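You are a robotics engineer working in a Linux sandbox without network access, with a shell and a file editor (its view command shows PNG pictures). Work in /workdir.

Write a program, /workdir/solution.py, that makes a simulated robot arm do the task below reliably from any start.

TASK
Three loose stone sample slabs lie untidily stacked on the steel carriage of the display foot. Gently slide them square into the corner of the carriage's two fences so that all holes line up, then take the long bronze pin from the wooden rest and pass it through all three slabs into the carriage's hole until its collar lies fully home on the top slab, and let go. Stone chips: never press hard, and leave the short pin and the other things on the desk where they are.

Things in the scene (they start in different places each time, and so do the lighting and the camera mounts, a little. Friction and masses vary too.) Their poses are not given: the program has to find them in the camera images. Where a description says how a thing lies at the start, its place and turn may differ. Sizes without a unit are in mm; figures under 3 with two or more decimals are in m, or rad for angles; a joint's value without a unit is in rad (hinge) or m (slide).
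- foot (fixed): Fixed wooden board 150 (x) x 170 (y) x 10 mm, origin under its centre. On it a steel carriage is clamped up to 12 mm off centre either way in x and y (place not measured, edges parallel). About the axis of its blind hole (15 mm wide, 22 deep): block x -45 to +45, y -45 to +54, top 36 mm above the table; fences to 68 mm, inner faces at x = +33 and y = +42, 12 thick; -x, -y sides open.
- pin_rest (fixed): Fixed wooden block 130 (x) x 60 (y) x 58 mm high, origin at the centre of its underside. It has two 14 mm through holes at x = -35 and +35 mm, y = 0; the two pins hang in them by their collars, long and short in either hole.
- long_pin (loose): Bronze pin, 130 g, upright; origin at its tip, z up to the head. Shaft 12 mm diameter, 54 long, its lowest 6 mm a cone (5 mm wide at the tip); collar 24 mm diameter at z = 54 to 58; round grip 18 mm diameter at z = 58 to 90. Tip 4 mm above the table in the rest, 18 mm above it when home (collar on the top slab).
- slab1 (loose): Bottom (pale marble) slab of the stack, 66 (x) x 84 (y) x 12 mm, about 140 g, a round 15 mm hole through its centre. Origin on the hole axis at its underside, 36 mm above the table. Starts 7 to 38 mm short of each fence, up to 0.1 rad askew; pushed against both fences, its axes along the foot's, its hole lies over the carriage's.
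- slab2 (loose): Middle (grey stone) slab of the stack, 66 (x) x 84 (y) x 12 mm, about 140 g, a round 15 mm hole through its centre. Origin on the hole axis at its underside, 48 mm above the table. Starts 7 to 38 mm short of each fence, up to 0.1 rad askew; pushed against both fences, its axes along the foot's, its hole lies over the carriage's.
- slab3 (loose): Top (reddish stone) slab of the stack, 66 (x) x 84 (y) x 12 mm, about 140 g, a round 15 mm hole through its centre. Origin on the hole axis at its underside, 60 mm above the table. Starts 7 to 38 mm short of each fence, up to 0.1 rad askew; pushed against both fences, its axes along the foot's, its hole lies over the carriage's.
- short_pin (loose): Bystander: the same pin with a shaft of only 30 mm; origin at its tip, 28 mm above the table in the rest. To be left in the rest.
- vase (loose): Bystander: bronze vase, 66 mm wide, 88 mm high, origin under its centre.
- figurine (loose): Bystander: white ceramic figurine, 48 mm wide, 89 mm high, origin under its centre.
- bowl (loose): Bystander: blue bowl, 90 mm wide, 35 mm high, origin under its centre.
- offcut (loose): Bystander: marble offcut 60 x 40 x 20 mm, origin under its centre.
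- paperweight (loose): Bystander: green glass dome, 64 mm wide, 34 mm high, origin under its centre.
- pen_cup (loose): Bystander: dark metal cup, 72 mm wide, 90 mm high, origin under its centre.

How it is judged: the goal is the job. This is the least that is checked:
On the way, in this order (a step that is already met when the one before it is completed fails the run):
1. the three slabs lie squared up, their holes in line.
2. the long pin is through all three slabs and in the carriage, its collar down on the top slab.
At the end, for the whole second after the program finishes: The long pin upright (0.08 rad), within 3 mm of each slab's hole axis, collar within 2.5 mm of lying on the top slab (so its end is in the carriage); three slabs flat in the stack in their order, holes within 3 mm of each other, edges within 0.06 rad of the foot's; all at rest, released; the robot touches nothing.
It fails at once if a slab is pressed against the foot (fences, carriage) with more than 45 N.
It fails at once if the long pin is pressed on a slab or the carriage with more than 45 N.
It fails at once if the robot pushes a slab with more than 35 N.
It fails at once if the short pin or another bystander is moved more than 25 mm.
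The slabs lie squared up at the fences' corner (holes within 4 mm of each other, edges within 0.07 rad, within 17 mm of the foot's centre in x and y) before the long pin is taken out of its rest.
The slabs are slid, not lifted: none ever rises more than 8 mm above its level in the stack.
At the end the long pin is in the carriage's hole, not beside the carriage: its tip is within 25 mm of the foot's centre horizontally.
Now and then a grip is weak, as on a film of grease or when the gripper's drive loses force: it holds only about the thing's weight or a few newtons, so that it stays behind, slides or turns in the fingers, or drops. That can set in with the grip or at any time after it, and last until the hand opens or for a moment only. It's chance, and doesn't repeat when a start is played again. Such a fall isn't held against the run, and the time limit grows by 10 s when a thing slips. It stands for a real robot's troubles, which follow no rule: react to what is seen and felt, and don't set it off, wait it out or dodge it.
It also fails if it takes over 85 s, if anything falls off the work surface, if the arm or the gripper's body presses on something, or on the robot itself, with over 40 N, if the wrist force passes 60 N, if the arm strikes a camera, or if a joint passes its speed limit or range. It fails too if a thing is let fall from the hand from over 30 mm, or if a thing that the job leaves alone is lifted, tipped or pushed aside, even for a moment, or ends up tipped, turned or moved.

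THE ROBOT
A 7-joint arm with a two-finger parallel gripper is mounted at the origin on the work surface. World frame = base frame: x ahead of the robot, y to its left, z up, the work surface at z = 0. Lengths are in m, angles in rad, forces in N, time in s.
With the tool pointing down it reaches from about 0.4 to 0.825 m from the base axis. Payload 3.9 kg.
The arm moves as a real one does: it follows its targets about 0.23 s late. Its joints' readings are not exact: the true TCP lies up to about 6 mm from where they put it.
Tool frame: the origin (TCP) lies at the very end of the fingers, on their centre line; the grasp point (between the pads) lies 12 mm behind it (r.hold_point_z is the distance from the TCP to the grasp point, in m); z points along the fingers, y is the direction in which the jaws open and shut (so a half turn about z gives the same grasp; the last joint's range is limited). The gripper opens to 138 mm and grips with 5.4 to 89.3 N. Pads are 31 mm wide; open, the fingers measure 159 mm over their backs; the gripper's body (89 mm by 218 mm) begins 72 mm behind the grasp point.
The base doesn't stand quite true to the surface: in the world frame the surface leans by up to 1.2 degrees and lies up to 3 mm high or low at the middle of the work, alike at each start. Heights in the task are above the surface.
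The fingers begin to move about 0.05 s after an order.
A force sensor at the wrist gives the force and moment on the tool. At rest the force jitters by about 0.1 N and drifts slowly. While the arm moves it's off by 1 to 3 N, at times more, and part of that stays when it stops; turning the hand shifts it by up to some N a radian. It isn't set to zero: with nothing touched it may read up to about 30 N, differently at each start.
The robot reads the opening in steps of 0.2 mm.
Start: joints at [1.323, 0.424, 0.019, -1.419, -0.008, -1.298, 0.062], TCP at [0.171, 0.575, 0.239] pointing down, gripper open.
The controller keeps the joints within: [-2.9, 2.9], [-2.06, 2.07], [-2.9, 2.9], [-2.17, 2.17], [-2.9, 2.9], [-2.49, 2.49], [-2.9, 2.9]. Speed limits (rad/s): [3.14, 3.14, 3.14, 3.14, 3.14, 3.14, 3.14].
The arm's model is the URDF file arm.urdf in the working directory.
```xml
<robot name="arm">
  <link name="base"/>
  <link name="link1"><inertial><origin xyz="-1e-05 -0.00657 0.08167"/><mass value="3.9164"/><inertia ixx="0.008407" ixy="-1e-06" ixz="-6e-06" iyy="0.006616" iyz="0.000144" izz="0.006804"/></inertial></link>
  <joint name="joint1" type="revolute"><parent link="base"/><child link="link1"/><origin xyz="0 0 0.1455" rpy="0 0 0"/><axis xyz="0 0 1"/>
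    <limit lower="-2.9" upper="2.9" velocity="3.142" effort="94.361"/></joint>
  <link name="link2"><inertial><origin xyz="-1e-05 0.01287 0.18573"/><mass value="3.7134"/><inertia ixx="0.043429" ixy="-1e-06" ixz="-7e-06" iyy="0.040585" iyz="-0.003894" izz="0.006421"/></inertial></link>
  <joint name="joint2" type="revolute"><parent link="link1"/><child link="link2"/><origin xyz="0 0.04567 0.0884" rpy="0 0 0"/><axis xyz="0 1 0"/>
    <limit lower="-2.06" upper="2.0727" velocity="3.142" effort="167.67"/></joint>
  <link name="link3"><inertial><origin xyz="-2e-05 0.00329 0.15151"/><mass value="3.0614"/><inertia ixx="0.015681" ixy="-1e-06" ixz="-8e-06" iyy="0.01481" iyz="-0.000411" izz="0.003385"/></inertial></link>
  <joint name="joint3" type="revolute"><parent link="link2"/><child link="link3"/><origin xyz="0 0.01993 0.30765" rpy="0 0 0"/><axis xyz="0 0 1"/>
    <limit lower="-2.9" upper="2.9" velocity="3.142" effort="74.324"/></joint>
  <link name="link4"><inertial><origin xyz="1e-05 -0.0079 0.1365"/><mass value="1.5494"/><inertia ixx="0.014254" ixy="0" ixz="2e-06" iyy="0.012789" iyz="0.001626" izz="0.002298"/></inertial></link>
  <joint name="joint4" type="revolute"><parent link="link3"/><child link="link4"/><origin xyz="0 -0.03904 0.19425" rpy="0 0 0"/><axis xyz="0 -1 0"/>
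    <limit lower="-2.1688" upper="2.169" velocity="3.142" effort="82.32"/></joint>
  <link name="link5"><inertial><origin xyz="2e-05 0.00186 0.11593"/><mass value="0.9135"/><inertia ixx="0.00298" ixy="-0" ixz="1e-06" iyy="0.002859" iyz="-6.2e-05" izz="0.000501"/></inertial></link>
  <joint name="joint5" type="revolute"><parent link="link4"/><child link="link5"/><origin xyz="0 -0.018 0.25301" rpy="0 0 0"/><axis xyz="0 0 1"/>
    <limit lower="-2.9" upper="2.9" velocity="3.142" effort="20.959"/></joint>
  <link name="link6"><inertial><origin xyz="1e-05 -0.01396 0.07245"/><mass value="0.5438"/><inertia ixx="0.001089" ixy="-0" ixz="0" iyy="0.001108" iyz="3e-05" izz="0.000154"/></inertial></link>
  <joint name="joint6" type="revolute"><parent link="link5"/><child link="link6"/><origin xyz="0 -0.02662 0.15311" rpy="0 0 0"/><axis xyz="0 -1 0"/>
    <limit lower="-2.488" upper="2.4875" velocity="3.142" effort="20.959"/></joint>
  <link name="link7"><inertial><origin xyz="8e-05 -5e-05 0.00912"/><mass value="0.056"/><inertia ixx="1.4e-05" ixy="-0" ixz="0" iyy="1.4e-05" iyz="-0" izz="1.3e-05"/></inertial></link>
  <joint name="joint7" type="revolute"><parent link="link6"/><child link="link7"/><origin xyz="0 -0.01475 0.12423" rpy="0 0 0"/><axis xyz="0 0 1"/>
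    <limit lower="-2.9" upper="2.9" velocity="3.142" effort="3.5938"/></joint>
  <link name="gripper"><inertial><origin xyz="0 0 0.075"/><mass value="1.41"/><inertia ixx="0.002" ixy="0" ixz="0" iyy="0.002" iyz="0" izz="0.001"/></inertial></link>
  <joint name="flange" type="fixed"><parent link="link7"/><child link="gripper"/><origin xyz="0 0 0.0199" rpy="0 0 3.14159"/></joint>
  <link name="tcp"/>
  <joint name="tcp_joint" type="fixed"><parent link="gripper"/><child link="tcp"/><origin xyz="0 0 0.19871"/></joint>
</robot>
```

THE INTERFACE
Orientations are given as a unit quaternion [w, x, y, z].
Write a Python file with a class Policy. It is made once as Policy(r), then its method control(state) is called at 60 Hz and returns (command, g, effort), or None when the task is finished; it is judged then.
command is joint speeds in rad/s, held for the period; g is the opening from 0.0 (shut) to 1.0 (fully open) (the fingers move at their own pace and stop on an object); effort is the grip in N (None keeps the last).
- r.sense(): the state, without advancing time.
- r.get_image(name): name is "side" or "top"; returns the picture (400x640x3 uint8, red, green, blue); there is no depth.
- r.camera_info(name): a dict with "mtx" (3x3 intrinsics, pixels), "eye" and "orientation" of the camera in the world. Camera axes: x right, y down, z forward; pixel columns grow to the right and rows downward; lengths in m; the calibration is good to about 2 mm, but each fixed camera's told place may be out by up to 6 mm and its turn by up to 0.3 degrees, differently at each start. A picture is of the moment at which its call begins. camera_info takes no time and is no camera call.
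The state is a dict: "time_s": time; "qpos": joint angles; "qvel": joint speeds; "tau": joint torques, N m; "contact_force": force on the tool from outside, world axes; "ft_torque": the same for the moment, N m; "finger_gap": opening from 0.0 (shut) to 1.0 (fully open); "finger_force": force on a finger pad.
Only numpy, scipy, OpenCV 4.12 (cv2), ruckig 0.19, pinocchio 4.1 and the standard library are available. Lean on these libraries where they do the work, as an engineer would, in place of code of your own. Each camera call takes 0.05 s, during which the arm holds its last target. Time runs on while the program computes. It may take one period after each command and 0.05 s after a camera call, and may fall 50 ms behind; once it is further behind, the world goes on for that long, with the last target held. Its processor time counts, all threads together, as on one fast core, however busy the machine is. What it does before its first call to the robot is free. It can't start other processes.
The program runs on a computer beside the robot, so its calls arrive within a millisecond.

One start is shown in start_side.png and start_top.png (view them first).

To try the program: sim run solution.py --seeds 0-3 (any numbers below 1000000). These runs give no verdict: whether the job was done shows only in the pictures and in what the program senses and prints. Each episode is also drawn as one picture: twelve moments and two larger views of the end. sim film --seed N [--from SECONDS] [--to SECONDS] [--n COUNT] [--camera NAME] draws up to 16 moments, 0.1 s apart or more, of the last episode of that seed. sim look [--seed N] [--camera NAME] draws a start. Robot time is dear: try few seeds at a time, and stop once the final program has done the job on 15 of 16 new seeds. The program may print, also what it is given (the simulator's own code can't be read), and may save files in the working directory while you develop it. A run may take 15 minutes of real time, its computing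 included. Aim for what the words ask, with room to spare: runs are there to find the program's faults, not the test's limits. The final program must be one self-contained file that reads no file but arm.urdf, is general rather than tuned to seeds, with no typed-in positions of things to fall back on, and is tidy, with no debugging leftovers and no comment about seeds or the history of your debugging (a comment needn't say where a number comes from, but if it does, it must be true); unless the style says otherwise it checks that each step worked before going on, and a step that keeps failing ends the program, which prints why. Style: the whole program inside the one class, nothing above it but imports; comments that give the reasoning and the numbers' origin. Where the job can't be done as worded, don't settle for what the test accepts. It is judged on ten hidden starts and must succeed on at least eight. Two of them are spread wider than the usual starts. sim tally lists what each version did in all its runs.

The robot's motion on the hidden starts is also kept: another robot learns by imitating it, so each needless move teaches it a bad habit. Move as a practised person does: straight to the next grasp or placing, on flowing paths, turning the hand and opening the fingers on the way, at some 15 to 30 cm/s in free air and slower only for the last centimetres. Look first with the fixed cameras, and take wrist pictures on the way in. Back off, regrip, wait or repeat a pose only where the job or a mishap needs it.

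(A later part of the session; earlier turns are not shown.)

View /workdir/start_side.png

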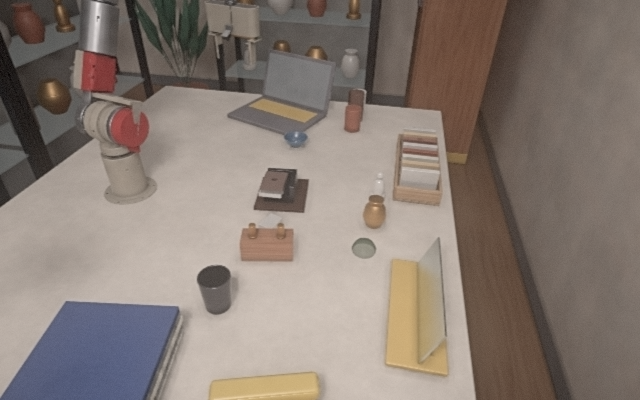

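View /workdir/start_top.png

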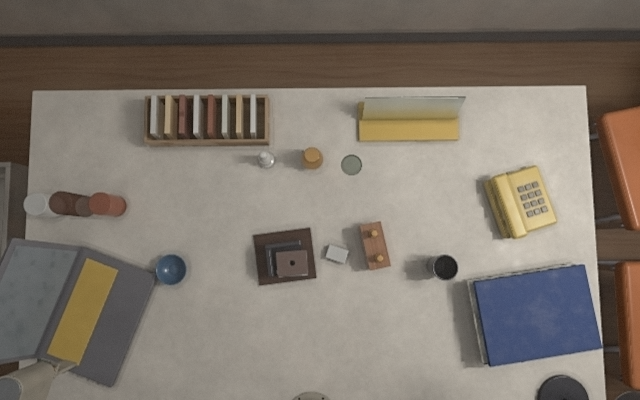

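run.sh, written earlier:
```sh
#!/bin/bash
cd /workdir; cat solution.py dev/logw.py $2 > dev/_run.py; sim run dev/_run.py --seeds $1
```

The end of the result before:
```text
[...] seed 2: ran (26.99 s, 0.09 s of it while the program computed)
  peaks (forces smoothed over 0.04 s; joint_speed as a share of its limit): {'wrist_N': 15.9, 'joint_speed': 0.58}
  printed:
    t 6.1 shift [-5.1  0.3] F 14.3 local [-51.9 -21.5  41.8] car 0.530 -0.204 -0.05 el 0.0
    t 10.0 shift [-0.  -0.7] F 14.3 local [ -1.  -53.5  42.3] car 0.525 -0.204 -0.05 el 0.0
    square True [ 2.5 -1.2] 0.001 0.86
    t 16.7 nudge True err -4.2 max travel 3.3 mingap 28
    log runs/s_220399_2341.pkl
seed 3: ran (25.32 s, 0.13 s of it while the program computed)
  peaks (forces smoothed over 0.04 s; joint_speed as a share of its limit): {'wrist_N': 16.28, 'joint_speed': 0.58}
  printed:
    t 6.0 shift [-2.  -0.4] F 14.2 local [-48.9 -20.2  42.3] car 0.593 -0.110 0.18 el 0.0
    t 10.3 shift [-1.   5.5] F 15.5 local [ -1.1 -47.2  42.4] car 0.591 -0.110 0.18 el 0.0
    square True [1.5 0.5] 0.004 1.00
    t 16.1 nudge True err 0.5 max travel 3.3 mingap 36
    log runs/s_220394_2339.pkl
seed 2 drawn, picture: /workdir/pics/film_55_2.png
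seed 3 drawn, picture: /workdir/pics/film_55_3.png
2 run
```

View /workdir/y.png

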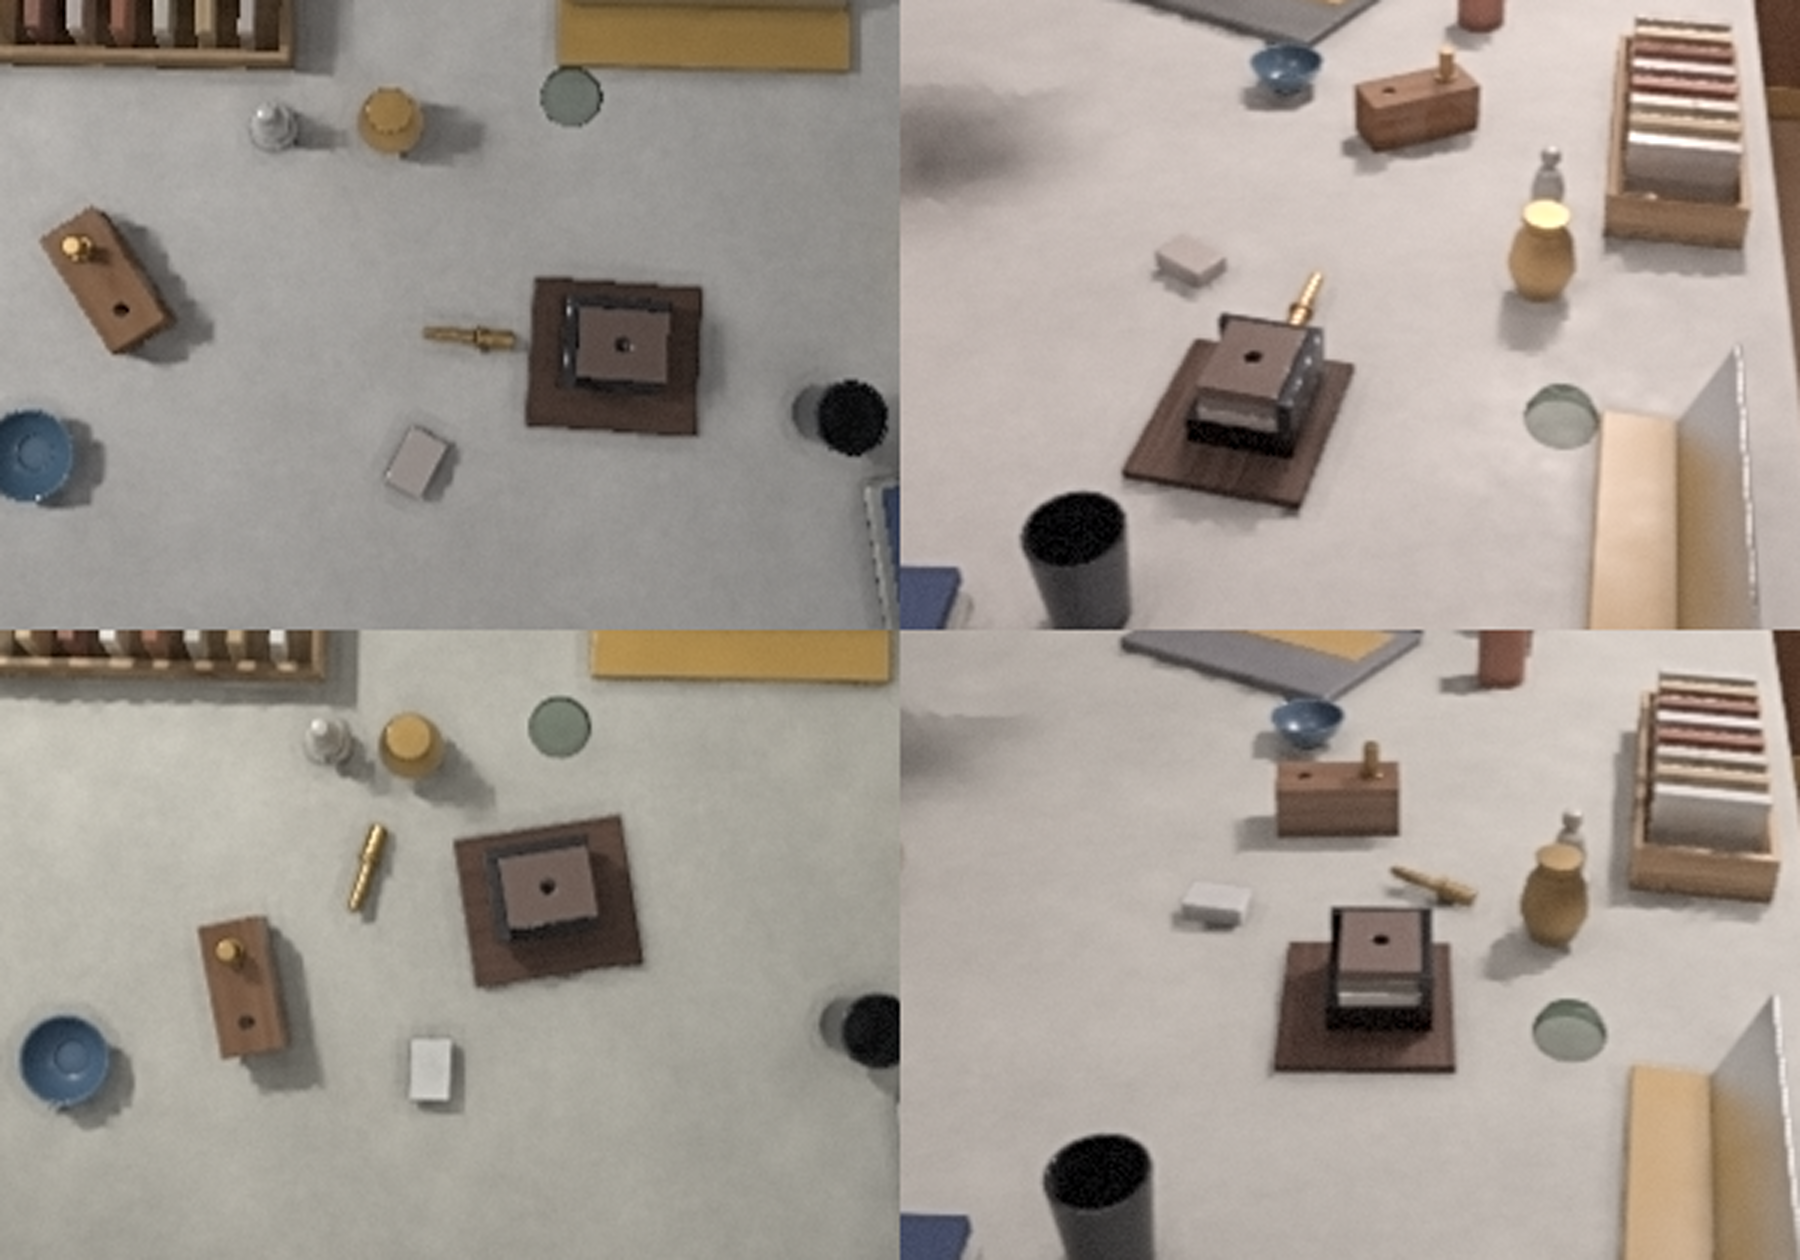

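```bash
cd /workdir; cp solution.py dev/v1.py; PYTHONPATH=dev python3 - <<'E'
from ed import *
between("        yield from self.find_long_pin()\n","    def square_stack",'''        yield from self.find_long_pin()
        attempt = self.pin_from_rest()
        for _ in range(5):
            yield from self.watch_grip(attempt)
            attempt = yield from self.next_attempt()
            if attempt is None:
                print("The pin is home.")
                return
        raise self.Failed("the pin kept slipping or sticking")

''')
between("        elbow = self.elbow_for(","        # Fingers 30",'''        tightest = min(self.at(x_out, slab_y, self.PUSH_Z), self.at(x_round, y_out, self.PUSH_Z),
                       self.pins[0] * 0.96 + self.REST_TOP * self.UP, key=lambda p: np.linalg.norm(p[:2]))
        # Swinging the elbow sideways lets the hand come nearer the base; swing it no more than needed.
        elbow = self.first_in_reach([*tightest, yaw, 0, swing] for swing in np.arange(0, -1.55, -0.1))[5]
''')
rep("""            if is_long:
                self.long_pin = centre
""","""            if is_long:
                self.long_pin = centre + self.REST_TOP * self.UP
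""")
rep("bearing = np.arctan2(self.outward[1], self.outward[0])\n        offset","bearing = self.bearing(self.outward)\n        offset")
rep("        self.wrenches, self.trail =","        self.gripping = self.felt_home = False\n        self.wrenches, self.trail =")
between("    def take_upright_pin","    # ------------------------------------------------------------------ seeing",'''    def pin_from_rest(self):
        # The jaws turn across the nudge: that fixed the pin along the pads, closing fixes it between them.
        yield from self.take_upright_pin(self.long_pin, self.bearing(self.outward))
        # Gently at first: the hand swerves a few millimetres while the joints reverse.
        self.aim(z=self.CARRY_Z, speed=0.07)
        while self.tip()[2] < self.REST_TOP - 0.015:
            if self.tip()[2] > self.REST_TOP - self.SHAFT + 0.012:
                self.aim(speed=self.FREE_SPEED)
            if self.touch < self.effort:
                # The grip has lost half its force while the pin is still safe in its hole: put it back.
                self.aim_to_stop()
                yield from self.set_down(self.long_pin[2] + self.TIP_BELOW - self.SHAFT)
                return
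            yield
        yield from self.carry_and_insert(self.carriage[2], 0.0, self.goal[5], clear=0.155)

    def take_upright_pin(self, collar, yaw):
        """Grip the head of a pin that stands in a hole with the underside of its collar at `collar`."""
        self.opening = 0.046
        yield from self.move(xy=collar, z=collar[2] + self.TIP_BELOW - self.SHAFT, yaw=yaw, speed=0.08)
        yield from self.settle(0.0007)
        yield from self.close_jaws()
        self.tip_in_hand = np.array([(collar - self.p) @ self.R[:, 0], 0, self.TIP_BELOW])

    def close_jaws(self):
        """Close slowly enough for the hand to float to the pin, and carry on from where it floats to."""
        self.opening, self.effort = self.gap, 40.0
        while self.touch < self.effort and self.opening > 0.008:
            self.opening -= 0.08 * self.DT
            yield
        self.opening, self.gripping = 0.0, True
        yield from self.wait(0.1)
        self.halt(self.R[:, 1])

    def let_go(self, opening):
        self.opening, self.gripping = opening, False
        yield from self.wait(0.25)

    def set_down(self, z):
        """Lower the held pin to about the fingertip height z, stopping when it bears on something."""
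        yield from self.wait(0.3)
        zero = self.wrench(10)
        self.aim(z=z, speed=0.02)
        while not self.arrived and (self.wrench(2) - zero)[0, 2] < 4:
            yield
        self.halt(self.UP)
        yield from self.let_go(0.038)

    def tip(self):
        return self.p + self.R @ self.tip_in_hand

    def hover_point(self, yaw, pitch):
        """Where the fingertips are when the held pin's tip is 30 mm over the stack's hole."""
        return self.at(0, 0, self.STACK_TOP + 0.03) - self.hand_turn(yaw, pitch) @ self.tip_in_hand

    def carry_and_insert(self, yaw, pitch, elbow, clear):
        hover = self.hover_point(yaw, pitch)
        yield from self.hop(hover, hover[2], over=self.CARRY_Z, clear=clear, yaw=yaw, pitch=pitch, elbow=elbow)
        # The camera can't see an error along its line of sight, so the last tries step along that.
        for tries, step in enumerate((0, 0, 0.005, -0.005)):
            yield from self.move()
            yield from self.settle(0.001)
            # Touch placed a pin fresh from the rest better than the camera can: overrule it only for a clear slip.
            pitch += self.look_at_held_pin(trust_touch=tries == 0 and pitch == 0)
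            hover = self.hover_point(yaw, pitch) + step * self.R[:, 1]
            if np.linalg.norm(hover - self.goal[:3]) > 0.002:
                yield from self.move(xy=hover, z=hover[2], pitch=pitch, speed=0.08)
                yield from self.settle(0.001)
            if (yield from self.feed()):
                return
            self.aim(xy=self.hover_point(yaw, pitch), z=hover[2], speed=0.08)
        raise self.Failed("the pin keeps landing beside the hole")

    def feed(self):
        """Feed the pin down, yielding to side forces, and let go once it stops. False if it missed the hole."""
        zero, stirred = self.wrench(10), 0.0
        while True:
            depth = self.STACK_TOP - self.tip()[2]
            force = self.force_since(zero, 0.24)
            seated = depth > self.SHAFT - 0.001 and force[2] > 5
            stuck = force[2] > 11 and self.trail[0][2] - self.p[2] < 0.0002
            if seated or depth > self.SHAFT + 0.008 or stirred > 1.5 or (stuck and depth < 0.008):
                break
            # Slow where a flat stop is possible, the top slab and the seat: the arm is stiff, up to 10 N/mm.
            speed = (0.06 if depth < -0.009 else 0.018 if depth < 0.003 else
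                     0.035 if depth < self.SHAFT - 0.006 else 0.012)
            velocity = np.r_[np.clip(0.003 * force[:2], -0.01, 0.01), -np.clip(0.004 * (14 - force[2]), 0, speed)]
            if stuck:
                # Caught on the rim of a lower hole: a small stir lets the cone find it.
                stirred += self.DT
                velocity[:2] = 0.02 * np.array([np.cos(8 * stirred), np.sin(8 * stirred)])
            self.creep(velocity)
            yield
        self.halt(self.UP)
        if depth < 0.008:
            return False
        self.felt_home = seated
        yield from self.wait(0.1)
        yield from self.let_go(0.05)
        return True

    # ------------------------------------------------------------------ when the pin slips

    def watch_grip(self, attempt):
        """Run an attempt, breaking it off as soon as the jaws close on nothing."""
        self.felt_home = False
        for _ in attempt:
            if self.gripping and self.gap < 0.01:
                print("The pin has slipped from the fingers.")
                self.aim_to_stop()
                yield from self.let_go(0.046)
                return
            yield

    def next_attempt(self):
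        """Find out where the pin is now. Returns the attempt that carries on from there, or None if it's home."""
        upright_grip = self.tip_in_hand[0] < 0.03
        if upright_grip and np.linalg.norm((self.p - self.long_pin)[:2]) < 0.015 and self.p[2] < 0.14:
            return self.pin_from_rest()
        where_lost = self.p
        yield from self.move(z=max(self.goal[2], 0.165), speed=0.2)
        height = self.standing_height() if np.linalg.norm(self.local(self.p)[:2]) < 0.03 else None
        if height is None and not self.felt_home:
            # Take the arm out of the top camera's way, to the nearer side.
            bearing = self.bearing(where_lost)
            aside = np.copysign(min(abs(bearing) + 0.8, 1.15), bearing)
            yield from self.hop(0.5 * np.array([np.cos(aside), np.sin(aside)]), 0.2, over=0.2, yaw=aside, pitch=0)
            yield from self.move()
            image = self.picture("top")
            lying = self.find_lying_pin(image)
            if lying is not None:
                return self.pin_from_desk(*lying)
            if self.pin_in_rest(image):
                return self.return_to(self.long_pin, self.bearing(self.outward), self.pin_from_rest())
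            height = self.standing_height()
            if height is None:
                raise self.Failed("the fallen pin is nowhere to be seen")
        # A pin that sticks does so at the carriage's rim or above, 12 mm or more short of home.
        if height is None or height < 0.007:
            return None
        return self.return_to(self.at(0, 0), self.carriage[2], self.press_home(height))

    def return_to(self, place, yaw, attempt):
        yield from self.hop(place, 0.165, over=0.165, yaw=yaw, pitch=0)
        yield from attempt

    def press_home(self, height):
        yield from self.take_upright_pin(self.at(0, 0, self.STACK_TOP + height + 0.002), self.carriage[2])
        yield from self.feed()

    def pin_from_desk(self, tip, heading):
        """Stand up a lying pin: lay it across the rest, regrip it there with the hand pitched, and pitch back.

        Gripping at 40 degrees one way and inserting at 50 the other makes up the quarter turn. On the
        rest the leaning hand clears everything on the desk, which it wouldn't where the pin fell.
        """
        lean = np.radians(40)
        # The pads' middle goes 12 mm from the head's end, clear of the collar; the fingertips only just
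        # below the axis, which keeps the gripper's body above the things that stand about.
        station = self.PIN_LENGTH - 0.012
        grip = tip - station * np.array([np.cos(heading), np.sin(heading), 0]) - 0.0035 * self.UP
        swings = (self.goal[5], -0.6, -1.2)
        pick = self.first_in_reach([*grip, heading + turn, 0, swing]
                                   for swing in swings for turn in (0, -2 * np.pi, 2 * np.pi))
        yield from self.hop(grip, 0.098, over=0.15, early=0.01, yaw=pick[3], elbow=pick[5], opening=0.04)
        yield from self.move(within=0.004)
        self.aim(z=grip[2], speed=0.045)
        while not self.arrived and self.touch < 1:
            if self.p[2] < grip[2] + 0.015:
                self.aim(speed=0.02)
            yield
        self.halt(self.UP)
        yield from self.close_jaws()
        self.tip_in_hand = np.array([station, 0, -0.0035])

        # The pin balances on its collar, which goes 10 mm inside the rest's edge with the head overhanging.
        options = []
        for swing in swings:
            for side in np.array([1, -1]) * np.sign(self.rest[1] - self.carriage[1]):
                yaw = self.rest[2] + side * np.pi / 2
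                along = np.array([np.cos(yaw), np.sin(yaw), 0])
                options.append([*(self.long_pin - 0.036 * along + self.COLLAR_RADIUS * self.UP), yaw, -lean, swing])
        regrip = self.first_in_reach(options)
        station_then = self.SHAFT + self.COLLAR / 2 + 0.016
        along = np.array([np.cos(regrip[3]), np.sin(regrip[3]), 0])
        yield from self.hop(regrip[:3] - (station - station_then) * along, regrip[2] + 0.008, over=0.13, clear=0.11,
                            early=0.005, yaw=regrip[3], elbow=regrip[5])
        yield from self.move()
        yield from self.set_down(regrip[2] - 0.008)
        yield from self.move(xy=regrip, z=regrip[2], pitch=-lean, speed=0.05)
        yield from self.settle(0.001)
        yield from self.close_jaws()
        self.tip_in_hand = station_then * np.array([np.cos(lean), 0, np.sin(lean)])

        # Lean the hand as squarely across the side camera's view as the arm's reach allows.
        pitch = np.pi / 2 - lean
        square_on = self.bearing(self.at(0, 0) - self.cameras["side"][1]) - np.pi / 2
        stance = self.first_in_reach([*self.hover_point(square_on + turn, pitch), square_on + turn, pitch, self.goal[5]]
                                     for turn in sorted(np.arange(-1.8, 1.81, 0.15), key=abs))
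        yield from self.carry_and_insert(*stance[3:], clear=0.12)

''')
rep("    SHAFT, COLLAR, PIN_LENGTH, HEAD_RADIUS = 0.054, 0.004, 0.090, 0.009","""    SHAFT, COLLAR, PIN_LENGTH = 0.054, 0.004, 0.090
    HEAD_RADIUS, COLLAR_RADIUS = 0.009, 0.012
    # The pin as (height above the tip, radius) at both ends of its cone, shaft, collar and head.
    PIN_PARTS = (((0, 0.0025), (0.006, 0.006)), ((0.006, 0.006), (0.054, 0.006)),
                 ((0.054, 0.012), (0.058, 0.012)), ((0.058, 0.009), (0.090, 0.009)))""")
rep('''        logs = np.log(image + 5)
''','''        self.bronze_at_start = {"top": self.bronzeness(image), "side": self.bronzeness(self.picture("side"))}
        logs = np.log(image + 5)
''')
rep("        self.carriage = self.find_fences","        self.foot = foot\n        self.carriage = self.find_fences")
rep("for pose in (self.carriage, self.slab,","for pose in (self.foot, self.carriage, self.slab,")
rep("""        self.empty_desk = {name: self.picture(name) for name in self.cameras}
        slab, fit = self.find_slab(self.empty_desk["top"], self.carriage)
        self.check = (self.local([*slab[:2], 0]), slab[2] - self.carriage[2], fit)
""","""        slab, fit = self.find_slab(self.picture("top"), self.carriage)
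""")
between("    def find_held_tip","    @staticmethod\n    def bronzeness",'''    def look_at_held_pin(self, trust_touch):
        """Correct tip_in_hand from the side camera. Returns the change of pitch that stands the pin upright."""
        image = self.picture("side")
        # Move the camera so that it sees the hole where the fingers felt it.
        hole, contrast = self.find_hole("side", image, self.carriage)
        if contrast < 3:
            return 0.0
        self.cameras["side"][1][:2] -= (hole - self.carriage)[:2]
        # Between the pads the pin can only slide and turn in their plane.
        level = np.cross(self.UP, self.R[:, 1])
        gain = self.bronze_gain("side", image)
        # An upright hand hides all but the lowest 32 mm of the shaft, too little to show a tilt.
        pitched = self.goal[4] != 0
        score, shift, tilt = max(
            (*self.match_pin("side", gain, self.tip(), np.cos(tilt) * self.UP + np.sin(tilt) * level, level,
                             (0, 0.056 if pitched else 0.03), 0.025), tilt)
            for tilt in (np.arange(-0.21, 0.22, 0.03) if pitched else [0.0]))
        if score < 0.6 or (trust_touch and np.abs(shift).max() < 0.005):
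            return 0.0
        self.tip_in_hand = self.tip_in_hand + self.R.T @ shift
        return -tilt

    def standing_height(self):
        """How far above home the side camera sees a pin standing in the stack; None if it sees none."""
        gain = self.bronze_gain("side", self.picture("side"))
        level = np.cross(self.at(0, 0) - self.cameras["side"][1], self.UP)
        score, shift = self.match_pin("side", gain, self.at(0, 0, self.STACK_TOP - self.SHAFT + 0.02), self.UP,
                                      level / np.linalg.norm(level), (self.SHAFT, self.PIN_LENGTH), 0.028)
        return shift[2] + 0.02 if score > 0.6 and np.linalg.norm(shift[:2]) < 0.012 else None

    def find_lying_pin(self, image):
        """The tip and heading of a pin lying where the top camera sees new bronze; None if there's none."""
        gain = self.bronze_gain("top", image)
        frame = (*self.cameras["top"][1][:2], 0)
        blobs = cv2.GaussianBlur(self.plan_view("top", gain, frame, self.COLLAR_RADIUS, 110, 0.004), (0, 0), 4)
        middle = np.r_[self.peak(blobs, frame, 0.004)[:2], self.COLLAR_RADIUS]
        eye = self.cameras["top"][1]
        for pose, half, top in ((self.carriage, self.SLAB_HALF, self.STACK_TOP), (self.rest, (0.065, 0.03), self.REST_TOP),
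                                (self.foot, (0.075, 0.085), 0.01)):
            raised = middle + (eye - middle) * top / (eye[2] - middle[2])
            if np.all(np.abs(self.place((0, 0, -pose[2]), raised - [*pose[:2], 0])[:2]) < half):
                middle = raised
                break
        found = []
        for heading in np.arange(-np.pi, np.pi, 0.07):
            along = np.array([np.cos(heading), np.sin(heading), 0])
            tip = middle + self.SHAFT * along
            score, shift = self.match_pin("top", gain, tip, -along, np.cross(along, self.UP), (0, self.PIN_LENGTH), 0.02)
            found.append((score, tip + shift, heading))
        score, tip, heading = max(found, key=lambda item: item[0])
        return (tip, heading) if score > 0.7 else None

    def pin_in_rest(self, image):
        """Whether the top camera sees the long pin's head as bronze as it was at the start."""
        cells = [self.plan_view("top", bronze, (*self.long_pin[:2], 0), 0.08, 6, 0.001).mean()
                 for bronze in (self.bronzeness(image), self.bronze_at_start["top"])]
        return cells[0] > 0.8 * cells[1]

    def match_pin(self, name, gain, tip, axis, across, span, reach):
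        """Slide the silhouette of the stretch `span` of a pin along and across its axis by up to `reach`.

        Returns the best correlation with `gain` and the shift that gives it.
        """
        plane = np.array([axis, np.cross(np.cross(axis, across), axis)])
        plane /= np.linalg.norm(plane, axis=1, keepdims=True)
        normal = np.cross(*plane)
        sight = tip - self.cameras[name][1]
        # The window, in mm: a margin all round, except at an end that only leaves the view.
        low, side, n = round(span[0] * 1000) - 18, 22, round(reach * 1000)
        high = round(span[1] * 1000) + (18 if span[1] == self.PIN_LENGTH else 0)
        turns = np.linspace(0, 2 * np.pi, 16, endpoint=False)[:, None]
        circle = np.cos(turns) * plane[1] + np.sin(turns) * normal
        silhouette = np.zeros((high - low + 1, 2 * side + 1), np.float32)
        for part in self.PIN_PARTS:
            if part[1][0] > span[0]:
                rims = np.vstack([height * axis + radius * circle for height, radius in part])
                flat = (rims - np.outer(rims @ normal / (sight @ normal), sight)) @ plane.T * 1000 - [low, -side]
                cv2.fillConvexPoly(silhouette, cv2.convexHull(np.round(flat[:, ::-1]).astype(np.int32)), 1)
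        cells = np.mgrid[low - n:high + n + 1, -side - n:side + n + 1].transpose(1, 2, 0) * 0.001
        scores = cv2.matchTemplate(self.sample(name, gain, tip + cells @ plane),
                                   cv2.GaussianBlur(silhouette, (0, 0), 3), cv2.TM_CCOEFF_NORMED)
        cell = np.array(np.unravel_index(scores.argmax(), scores.shape)) - n
        return float(scores.max()), 0.001 * cell @ plane

    def bronze_gain(self, name, image):
        """Where a picture is more bronze than at the start, beyond the noise."""
        return np.maximum(self.bronzeness(image) - self.bronze_at_start[name], 0)

''')
rep("""            for tilt in (np.arange(-0.21, 0.22, 0.03) if pitched else [0.0]))""","""            for tilt in (np.arange(-0.21, 0.22, 0.03) if pitched else [0.0]))""")
rep("""        score, shift, tilt = max(
            (*self.match_pin("side", gain, self.tip(), np.cos(tilt) * self.UP + np.sin(tilt) * level, level,
                             (0, 0.056 if pitched else 0.03), 0.025), tilt)
            for tilt in (np.arange(-0.21, 0.22, 0.03) if pitched else [0.0]))
""","""        found = [(*self.match_pin("side", gain, self.tip(), np.cos(tilt) * self.UP + np.sin(tilt) * level, level,
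                                  (0, 0.06 if pitched else 0.03), 0.025), tilt)
                 for tilt in (np.arange(-0.21, 0.22, 0.03) if pitched else [0.0])]
        score, shift, tilt = max(found, key=lambda item: item[0])
""")
rep("lowest 32 mm","lowest 30 mm")
rep("at the start, beyond the noise.","at the start.")
rep("""        return np.cross(self.UP, moment) / lever + force[2] * self.UP""","""        if self.goal[4] != 0:
            return force
        return np.cross(self.UP, moment) / lever + force[2] * self.UP""")
rep('''"""The force at a point `lever` below the sensor. The moment gives its level part with a third of the noise."""''',
'''"""The force on the hand. Acting `lever` straight below the sensor, its level part shows best in the moment."""''')
i=s.index("    def elbow_for")
import ed
ed.s=ed.s[:ed.s.index("    def elbow_for")]+'''    def first_in_reach(self, hands):
        """The first of some poses of the hand that the arm can take, well inside its joints' limits."""
        for hand in map(np.array, hands):
            q = self.q_path
            for between in np.linspace(self.path.current_position, hand, 8):
                q = self.inverse(between, q)
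            q = self.inverse(hand, q, rounds=3)
            room = np.minimum(q - self.model.lowerPositionLimit, self.model.upperPositionLimit - q).min()
            # Joints 4 and 6 must stay bent: straight, they are singular.
            if room > 0.06 and max(q[3], q[5]) < -0.4 and np.linalg.norm(self.forward(q)[0] - hand[:3]) < 0.001:
                return hand
        raise self.Failed("the work is out of the arm's reach")
'''
rep('''    @staticmethod
    def hand_turn''','''    @staticmethod
    def bearing(point):
        return np.arctan2(point[1], point[0])

    @staticmethod
    def hand_turn''')
save()
E
cat > dev/logw.py <<'E'

import pickle, os, time
np.set_printoptions(precision=1,suppress=True,linewidth=200)
class Policy(Policy):
    def __init__(s,r):
        s.log=[];s.pics=[];s.m=[];super().__init__(r)
    def control(s,st):
        s.t=st['time_s']
        out=super().control(st)
        s.log.append(np.r_[st['time_s'],s.path.current_position[:3],s.p,st['contact_force'],st['ft_torque'],st['finger_gap'],st['finger_force'],s.opening/.138,s.q_path,st['qpos']])
        if out is None or len(s.log)==4800:
            if out is None: s.picture('top');s.picture('side')
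            f='runs/s_%d_%d.pkl'%(time.time()%1e6,os.getpid())
            for g in('last.pkl',f): pickle.dump((np.array(s.log),s.pics),open(g,'wb'))
            print('log',f)
        return out
    def picture(s,c):
        im=super().picture(c)
        s.pics.append((c,im.astype(np.uint8),{k:(v[0].copy(),v[1].copy()) for k,v in s.cameras.items()},(s.p,s.R),s.t,{k:np.copy(getattr(s,k,0)) for k in('carriage','tip_in_hand','long_pin','rest','foot')}))
        return im
    def shift_scene(s,d):
        print('t %.1f shift'%s.t,d[:2]*1e3,'F %.1f z %.1f'%(s.touch,s.p[2]*1e3),'car %.3f %.3f %.2f el %.1f'%(*s.carriage,s.goal[5]));super().shift_scene(d)
    def find_slab(s,im,near):
        p,f=super().find_slab(im,near)
        if s.t>1: print('square',s.local([*p[:2],0])[:2]*1e3,'%.3f fit %.2f'%(p[2]-s.carriage[2],f))
        return p,f
    def nudge(s,place,hasty):
        n=len(s.log);a=yield from super().nudge(place,hasty)
        L=np.array(s.log[n:]);L=L[np.argmax(L[:,14]>0):];pad=L[:,4:7]@s.outward+L[:,13]*.069;tr=(pad[0]-pad)*1e3
        print('t %.1f nudge'%s.t,a[0],'err %.1f max travel %.1f mingap %.0f'%((a[1]-place)@s.outward*1e3,tr.max(),L[:,13].min()*138));return a
    def match_pin(s,*a):
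        o=super().match_pin(*a);s.m.append(o);return o
    def best(s):
        if not s.m: return ''
        o=max(s.m,key=lambda x:x[0]);s.m=[];return '%.2f %s'%(o[0],o[1]*1e3)
    def look_at_held_pin(s,trust_touch):
        o=super().look_at_held_pin(trust_touch);print('t %.1f held'%s.t,s.best(),'tilt %.2f'%o);return o
    def standing_height(s):
        o=super().standing_height();print('t %.1f standing'%s.t,o and round(o*1e3),s.best());return o
    def find_lying_pin(s,im):
        o=super().find_lying_pin(im);print('t %.1f lying'%s.t,o and (o[0]*1e3,round(o[1],2)),s.best());return o
    def feed(s):
        n=len(s.log);a=yield from super().feed()
        L=np.array(s.log[n:]);i=L[:,6].argmin();off=s.R@s.tip_in_hand;loc=np.array([s.local(p+off) for p in L[:,4:7]])*1e3
        j=max(np.argmax(loc[:,2]<74),8)
        print('t %.1f feed'%s.t,a,s.felt_home,'entry',loc[j],'seat',loc[i],'Fmax',np.abs(L[j:,7:10]-L[j-8:j,7:10].mean(0)).max(0));return a
E
dev/run.sh 20-21 | cut -c1-200; dev/run.sh 2-3 dev/drop.py | cut -c1-200
```

```text
seed 20: ran (27.13 s, 0.12 s of it while the program computed)
  peaks (forces smoothed over 0.04 s; joint_speed as a share of its limit): {'wrist_N': 15.85, 'joint_speed': 0.62}
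  printed:
    t 5.2 shift [-1.8  0.3] F 14.1 z 41.8 car 0.569 -0.060 -0.14 el 0.0
    t 9.2 shift [0.9 6.3] F 14.1 z 42.1 car 0.567 -0.060 -0.14 el 0.0
    square [-1.6 -0.7] 0.018 fit 0.88
    t 14.7 nudge True err -1.3 max travel 3.2 mingap 33
    t 20.2 held 0.86 [-1.   0.1 -5. ] tilt -0.00
    t 24.8 feed True True entry [-0.   0.  73.9] seat [-0.6 -0.8  8.4] Fmax [0.7 0.6 8.4]
    t 25.7 standing 0.0 0.93 [  0.   0. -20.]
    The pin is home.
    log runs/s_220839_3942.pkl
seed 21: ran (28.23 s, 0.12 s of it while the program computed)
  peaks (forces smoothed over 0.04 s; joint_speed as a share of its limit): {'wrist_N': 16.06, 'joint_speed': 0.58}
  printed:
    t 6.0 shift [-3.1  0.9] F 14.2 z 41.5 car 0.609 -0.277 -0.29 el 0.0
    t 9.5 shift [-1.2 -4. ] F 14.1 z 42.5 car 0.606 -0.276 -0.29 el 0.0
    square [-0.5 -0.3] -0.001 fit 0.94
    t 16.3 nudge True err -3.7 max travel 3.4 mingap 28
    t 23.0 held 0.91 [-1.9  0.6  0. ] tilt 0.00
    t 25.9 feed True True entry [-0.1  0.6 73.3] seat [-0.1  0.4 15.9] Fmax [1.  0.6 7.1]
    t 26.8 standing 2 0.94 [  0.   0. -18.]
    The pin is home.
    log runs/s_220836_3943.pkl
seed 20 drawn, picture: /workdir/pics/film_57_20.png
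seed 21 drawn, picture: /workdir/pics/film_57_21.png
2 run
seed 2: ran (30.29 s, 0.11 s of it while the program computed)
  peaks (forces smoothed over 0.04 s; joint_speed as a share of its limit): {'wrist_N': 18.53, 'joint_speed': 0.58}
  printed:
    t 6.1 shift [-5.2  0.3] F 14.0 z 41.8 car 0.530 -0.204 -0.05 el 0.0
    t 10.2 shift [-0.  -0.1] F 17.2 z 42.8 car 0.525 -0.204 -0.05 el 0.0
    square [ 2.5 -1.3] -0.002 fit 0.89
    t 16.9 nudge True err -4.4 max travel 3.3 mingap 28
    t 23.5 held 0.81 [-3.   0.2 -5. ] tilt -0.00
    t 28.0 feed True False entry [ 0.4  0.  73.3] seat [-0.3 -1.2  8.3] Fmax [0.9 1.3 8.4]
    t 28.8 standing -1 0.87 [  1.    0.3 -21. ]
    The pin is home.
    log runs/s_220935_5656.pkl
seed 3: ran (27.34 s, 0.19 s of it while the program computed)
  peaks (forces smoothed over 0.04 s; joint_speed as a share of its limit): {'wrist_N': 16.51, 'joint_speed': 0.58}
  printed:
    t 6.1 shift [-2.  -0.4] F 14.0 z 42.3 car 0.593 -0.110 0.18 el 0.0
    t 10.4 shift [-1.   5.6] F 15.5 z 42.5 car 0.591 -0.110 0.18 el 0.0
    square [1.5 0.5] 0.007 fit 0.97
    t 16.1 nudge True err 0.4 max travel 3.2 mingap 36
    t 22.1 held 0.84 [-3.  -0.5  0. ] tilt 0.00
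    t 25.0 feed True True entry [-0.4 -0.7 73.2] seat [ 1.3  0.4 15.8] Fmax [1.2 0.6 8.3]
    t 25.9 standing -1 0.89 [ -1.   -0.2 -21. ]
    The pin is home.
    log runs/s_220917_5655.pkl
seed 2 drawn, picture: /workdir/pics/film_59_2.png
seed 3 drawn, picture: /workdir/pics/film_59_3.png
2 run
```

```bash
cd /workdir; python3 - <<'E'
import pickle,glob,numpy as np,sys,cv2
sys.path.insert(0,'.')
from solution import Policy
np.set_printoptions(precision=1,suppress=True,linewidth=200)
for n in(3942,5656,3943):
    L,P=pickle.load(open(glob.glob(f'runs/s_*_{n}.pkl')[0],'rb'))
    i=len(L)-200+L[-200:,6].argmin();print(n,P[-1][5]['tip_in_hand']*1e3)
    for l in L[i-60:i+5:4]: print('%.2f ref %.1f z %.1f Fz %.1f ff %.1f'%(l[0],l[3]*1e3,l[6]*1e3,l[9],l[14]))
E
```

```text
3942 [-1.1  0.  65.5]
23.72 ref 82.6 z 84.2 Fz -2.2 ff 26.5
23.78 ref 81.8 z 82.9 Fz -2.0 ff 26.5
23.85 ref 81.0 z 82.0 Fz -1.6 ff 26.5
23.92 ref 80.2 z 81.2 Fz -1.8 ff 26.5
23.98 ref 79.4 z 80.4 Fz -1.8 ff 26.5
24.05 ref 78.6 z 79.6 Fz -1.8 ff 26.5
24.12 ref 77.8 z 78.8 Fz -1.7 ff 26.5
24.18 ref 77.0 z 78.2 Fz 0.6 ff 26.5
24.25 ref 76.2 z 78.0 Fz 2.4 ff 26.5
24.32 ref 75.4 z 77.2 Fz 2.0 ff 26.5
24.38 ref 74.6 z 76.3 Fz 2.1 ff 26.5
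24.45 ref 75.4 z 75.4 Fz 4.7 ff 27.5
24.52 ref 75.4 z 75.3 Fz 6.6 ff 26.8
24.58 ref 75.4 z 75.3 Fz 6.6 ff 26.6
24.65 ref 75.4 z 74.7 Fz -0.1 ff 0.3
24.72 ref 75.4 z 73.9 Fz -1.1 ff 0.0
24.78 ref 75.4 z 74.0 Fz -0.3 ff 0.0
5656 [-2.7  0.  65.5]
26.89 ref 82.4 z 83.7 Fz -10.4 ff 22.8
26.96 ref 81.6 z 82.6 Fz -10.4 ff 22.8
27.02 ref 80.8 z 81.8 Fz -10.5 ff 22.8
27.09 ref 80.0 z 81.0 Fz -10.3 ff 22.8
27.16 ref 79.2 z 80.2 Fz -10.1 ff 22.8
27.23 ref 78.4 z 79.4 Fz -10.5 ff 22.8
27.29 ref 77.6 z 78.6 Fz -10.2 ff 22.8
27.36 ref 76.8 z 78.1 Fz -7.9 ff 22.8
27.43 ref 76.0 z 77.8 Fz -6.2 ff 22.8
27.49 ref 75.2 z 76.9 Fz -6.7 ff 22.8
27.56 ref 74.4 z 76.0 Fz -6.6 ff 22.8
27.62 ref 75.3 z 75.2 Fz -4.0 ff 23.7
27.69 ref 75.3 z 75.2 Fz -2.1 ff 23.0
27.76 ref 75.3 z 75.2 Fz -2.1 ff 22.8
27.82 ref 75.3 z 74.3 Fz -9.1 ff 0.0
27.89 ref 75.3 z 73.8 Fz -8.9 ff 0.0
27.96 ref 75.3 z 73.9 Fz -8.8 ff 0.0
3943 [-0.1  0.  60.5]
24.82 ref 97.5 z 100.9 Fz -3.7 ff 39.9
24.88 ref 95.2 z 98.6 Fz -3.0 ff 39.9
24.95 ref 92.8 z 96.3 Fz -2.6 ff 39.9
25.02 ref 90.5 z 93.9 Fz -3.2 ff 39.9
25.08 ref 88.2 z 91.6 Fz -3.0 ff 39.9
25.15 ref 85.8 z 89.3 Fz -2.9 ff 39.9
25.22 ref 83.5 z 86.9 Fz -3.5 ff 39.9
25.28 ref 81.2 z 84.6 Fz -3.1 ff 39.9
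25.35 ref 79.1 z 82.3 Fz -3.8 ff 39.9
25.42 ref 78.0 z 80.0 Fz -3.4 ff 39.9
25.48 ref 77.2 z 78.2 Fz -1.4 ff 39.9
25.55 ref 76.4 z 78.2 Fz 1.1 ff 39.9
25.62 ref 78.2 z 78.1 Fz 3.5 ff 39.9
25.68 ref 78.2 z 78.1 Fz 3.3 ff 39.9
25.75 ref 78.2 z 77.6 Fz -1.4 ff 0.0
25.82 ref 78.2 z 76.4 Fz -2.7 ff 0.0
25.88 ref 78.2 z 76.8 Fz -1.5 ff 0.0
```

```bash
cd /workdir; python3 - <<'E'
import pickle,glob,numpy as np,sys,cv2
sys.path.insert(0,'dev');from plot import plot
pan=[];ims=[]
for n in(3942,5656,3943):
    L,P=pickle.load(open(glob.glob(f'runs/s_*_{n}.pkl')[0],'rb'));i=np.argmax(L[:,14]>15)-10;M=L[i:i+520];M=np.vstack([M]+[M[-1:]]*(520-len(M)))
    pan+=[(f'{n} ff,gap,z/5',np.c_[M[:,14],M[:,13]*138,M[:,6]*200]),('Fz',np.convolve(M[:,9]-M[0,9],np.ones(5)/5,'same'))]
    c,im,cams,(p,R),t,a=P[-4];q=(p-[0,0,.04]-cams[c][1])@cams[c][0].T
    ims.append(cv2.resize(cv2.getRectSubPix(im[...,::-1].copy(),(60,80),tuple(map(float,q[:2]/q[2]))),None,fx=6,fy=6,interpolation=cv2.INTER_CUBIC))
plot(np.arange(520)/60,pan,H=170)
a=cv2.imread('z.png');b=np.hstack(ims);cv2.imwrite('z.png',np.vstack([a,np.pad(b,((0,0),(0,a.shape[1]-b.shape[1]),(0,0)))]))
E
```

View /workdir/z.png

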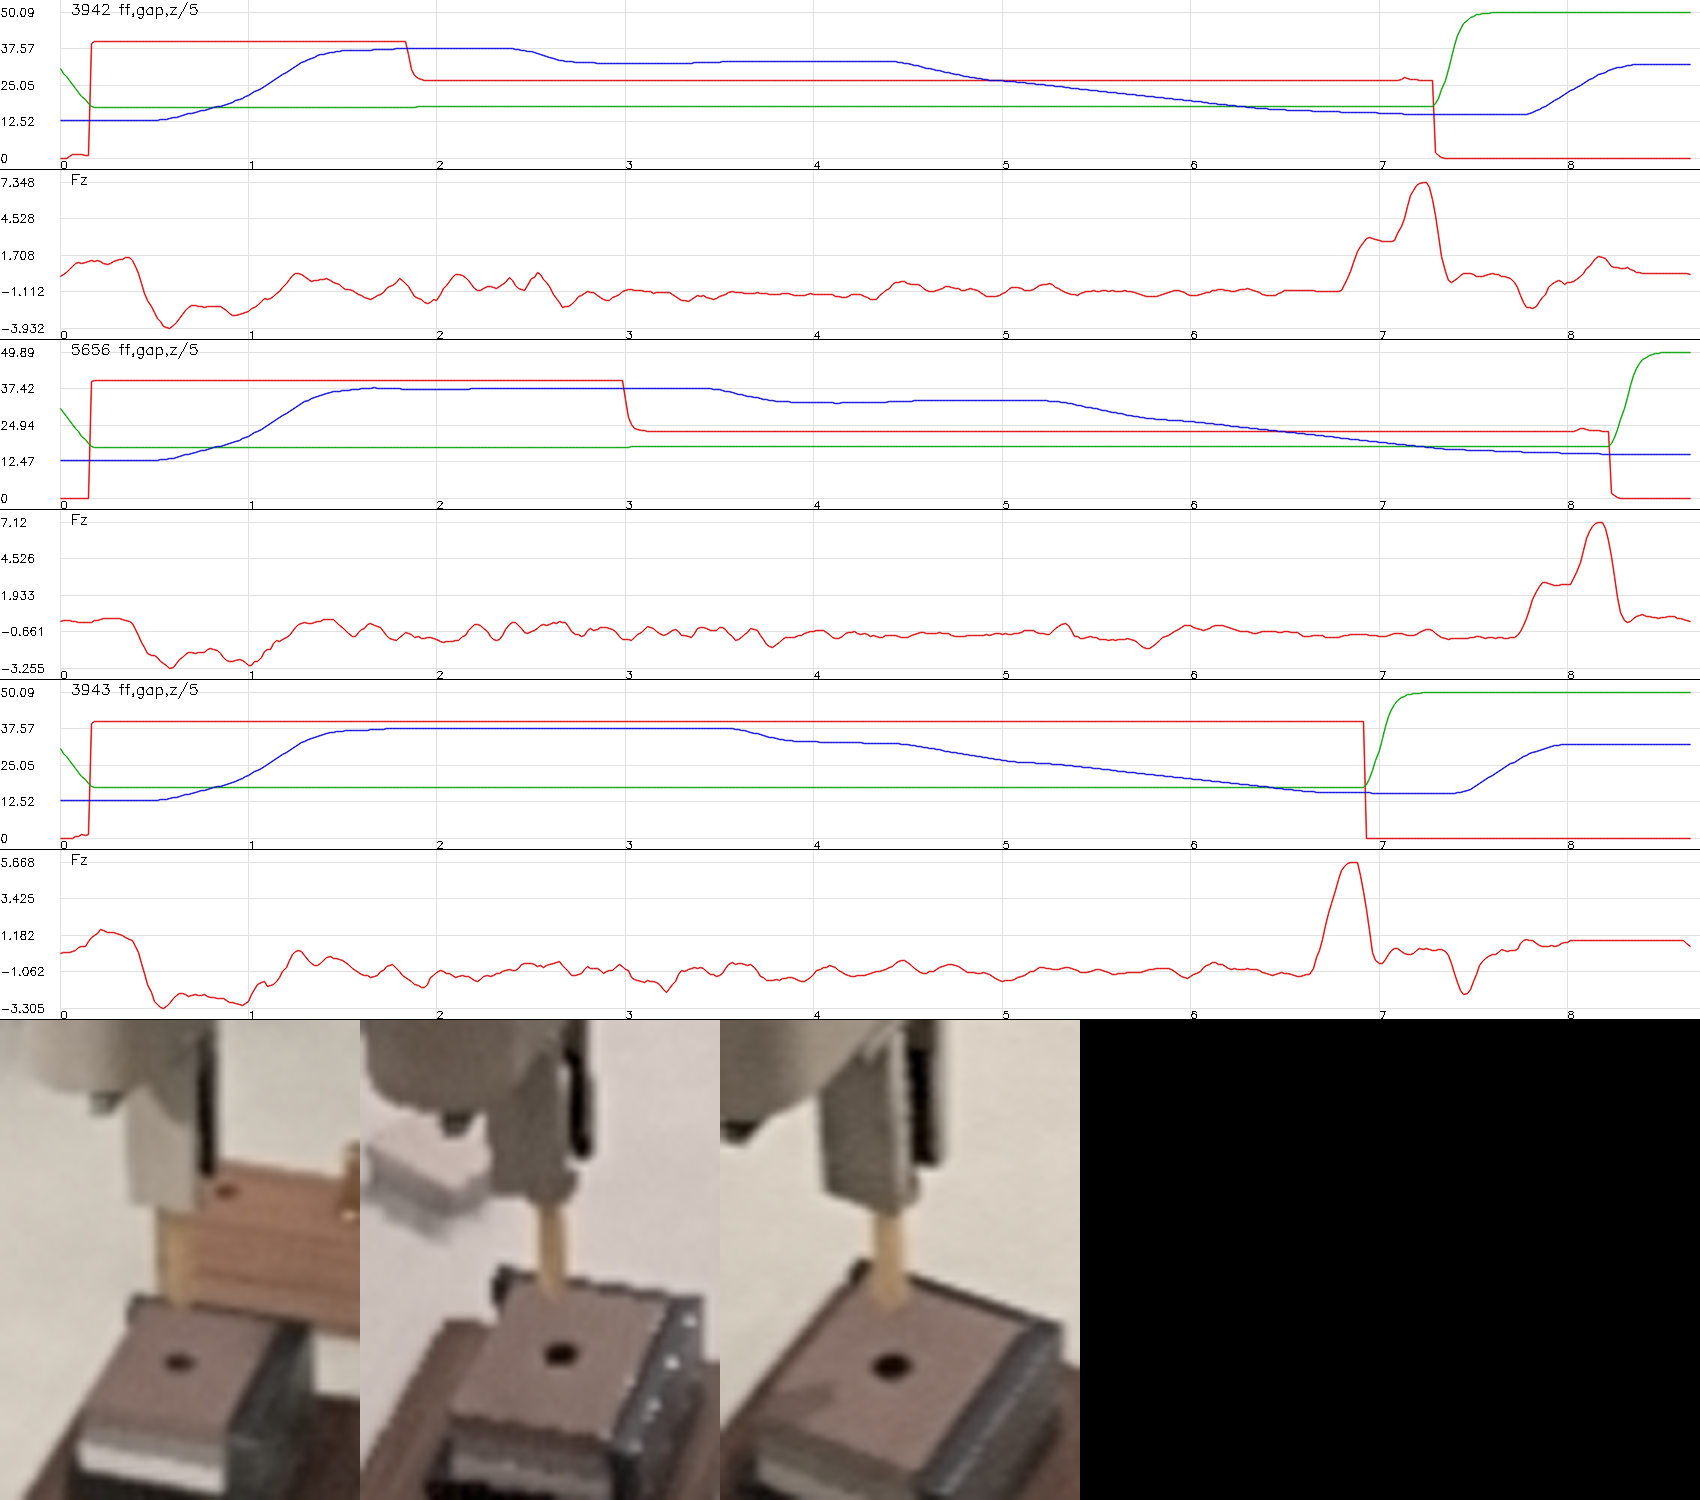

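```bash
cd /workdir; PYTHONPATH=dev python3 - <<'E'
from ed import *
rep("""            if self.touch < self.effort:
                # The grip has lost half its force while the pin is still safe in its hole: put it back.""","""            if self.touch < 1.6 * self.effort:
                # The grip has lost force while the pin is still safe in its hole: put it back and regrip.""")
rep("""        if score < 0.6 or (trust_touch and np.abs(shift).max() < 0.005):
            return 0.0
        self.tip_in_hand = self.tip_in_hand + self.R.T @ shift
""","""        # The camera is good to about 3 mm sideways and 5 mm in height.
        if score < 0.6 or (trust_touch and np.linalg.norm(shift[:2]) < 0.0045 and abs(shift[2]) < 0.0075):
            return 0.0
        self.tip_in_hand = self.tip_in_hand + self.R.T @ shift
        self.depth_doubt = 0.005
""")
rep("""        self.tip_in_hand = np.array([(collar - self.p) @ self.R[:, 0], 0, self.TIP_BELOW])
""","""        self.tip_in_hand = np.array([(collar - self.p) @ self.R[:, 0], 0, self.TIP_BELOW])
        self.depth_doubt = 0.001
""")
rep("""np.array([np.cos(lean), 0, np.sin(lean)])
""","""np.array([np.cos(lean), 0, np.sin(lean)])
        self.depth_doubt = 0.005
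""")
rep("seated = depth > self.SHAFT - 0.001 and","seated = depth > self.SHAFT - self.depth_doubt and")
rep("            if seated or depth > self.SHAFT + 0.008 or stirred > 1.5 or (stuck and depth < 0.008):","            missed = stuck and depth < 0.004 + self.depth_doubt\n            if seated or missed or stirred > 1.5 or depth > self.SHAFT + 0.005 + self.depth_doubt:")
rep("""(0.06 if depth < -0.009 else 0.018 if depth < 0.003 else
                     0.035 if depth < self.SHAFT - 0.006 else 0.012)""","""(0.06 if depth < -0.008 - self.depth_doubt else 0.018 if depth < 0.002 + self.depth_doubt else
                     0.035 if depth < self.SHAFT - 0.005 - self.depth_doubt else 0.012)""")
rep("        if depth < 0.008:\n            return False","        if missed:\n            return False")
rep("""            if np.linalg.norm(hover - self.goal[:3]) > 0.002:
                yield from self.move(xy=hover, z=hover[2], pitch=pitch, speed=0.08)""","""            if np.linalg.norm((hover - self.goal[:3])[:2]) > 0.001 or pitch != self.goal[4]:
                yield from self.move(xy=hover, pitch=pitch, speed=0.08)""")
save()
E
cat > dev/drop.py <<'E'
class Policy(Policy):
    frac=.55
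    def control(s,st):
        if s.gripping and not hasattr(s,'tdrop') and s.p[2]>.15 and np.linalg.norm(s.p[:2]-s.carriage[:2])<s.frac*np.linalg.norm(s.long_pin[:2]-s.carriage[:2]):
            s.tdrop=st['time_s']
        o=super().control(st)
        if o and hasattr(s,'tdrop') and st['time_s']<s.tdrop+.25: o=(o[0],.022/.138,o[2])
        return o
E
dev/run.sh 2-3 dev/drop.py | cut -c1-200 | tee o.txt
```

```text
seed 2: ran (46.79 s, 0.17 s of it while the program computed)
  peaks (forces smoothed over 0.04 s; joint_speed as a share of its limit): {'wrist_N': 15.77, 'joint_speed': 0.58}
  printed:
    t 6.1 shift [-5.2  0.3] F 14.0 z 41.8 car 0.530 -0.204 -0.05 el 0.0
    t 10.0 shift [-0.  -0.8] F 14.0 z 42.3 car 0.525 -0.204 -0.05 el 0.0
    square [ 2.4 -1.5] 0.002 fit 1.00
    t 16.6 nudge True err -4.0 max travel 3.4 mingap 28
    The pin has slipped from the fingers.
    t 23.1 standing None 0.28 [ 12.4   4.  -16. ]
    t 24.8 lying (array([538.4, -19.4,  12. ]), np.float64(1.48)) 0.98 [1.7 7.9 0. ]
    t 40.3 held 0.83 [5.4 1.7 8.1] tilt 0.18
    t 44.5 feed True True entry [-0.3 -0.3 73.6] seat [-1.4 -0.8 20. ] Fmax [2.  1.2 7.7]
    t 45.3 standing -1 0.88 [  0.   0. -21.]
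    The pin is home.
    log runs/s_221117_7524.pkl
seed 3: stopped at 85.00 s: out of time (85.0 s, 0.18 s of it while the program computed)
  peaks (forces smoothed over 0.04 s; joint_speed as a share of its limit): {'wrist_N': 40.87, 'joint_speed': 0.66}
  printed:
    t 6.0 shift [-2.1 -0.4] F 14.2 z 42.3 car 0.593 -0.110 0.18 el 0.0
    t 10.3 shift [-1.   5.6] F 15.4 z 42.4 car 0.591 -0.110 0.18 el 0.0
    square [1.6 0.6] 0.002 fit 1.00
    t 16.0 nudge True err 0.5 max travel 3.3 mingap 37
    The pin has slipped from the fingers.
    t 23.6 lying (array([585. ,  62.3,  12. ]), np.float64(2.67)) 0.93 [-5.8  1.8  0. ]
    t 39.0 held 0.84 [ 8.7  1.6 11.1] tilt 0.21
    t 43.0 feed False False entry [ 14.5 -10.   73.9] seat [ 9.4 -8.  67.7] Fmax [ 1.6  0.8 15.4]
    t 44.5 held 0.79 [ 3.   0.7 -0.6] tilt 0.12
    The pin has slipped from the fingers.
    log runs/s_221236_7525.pkl
seed 2 drawn, picture: /workdir/pics/film_61_2.png
seed 3 drawn, picture: /workdir/pics/film_61_3.png
2 run
```

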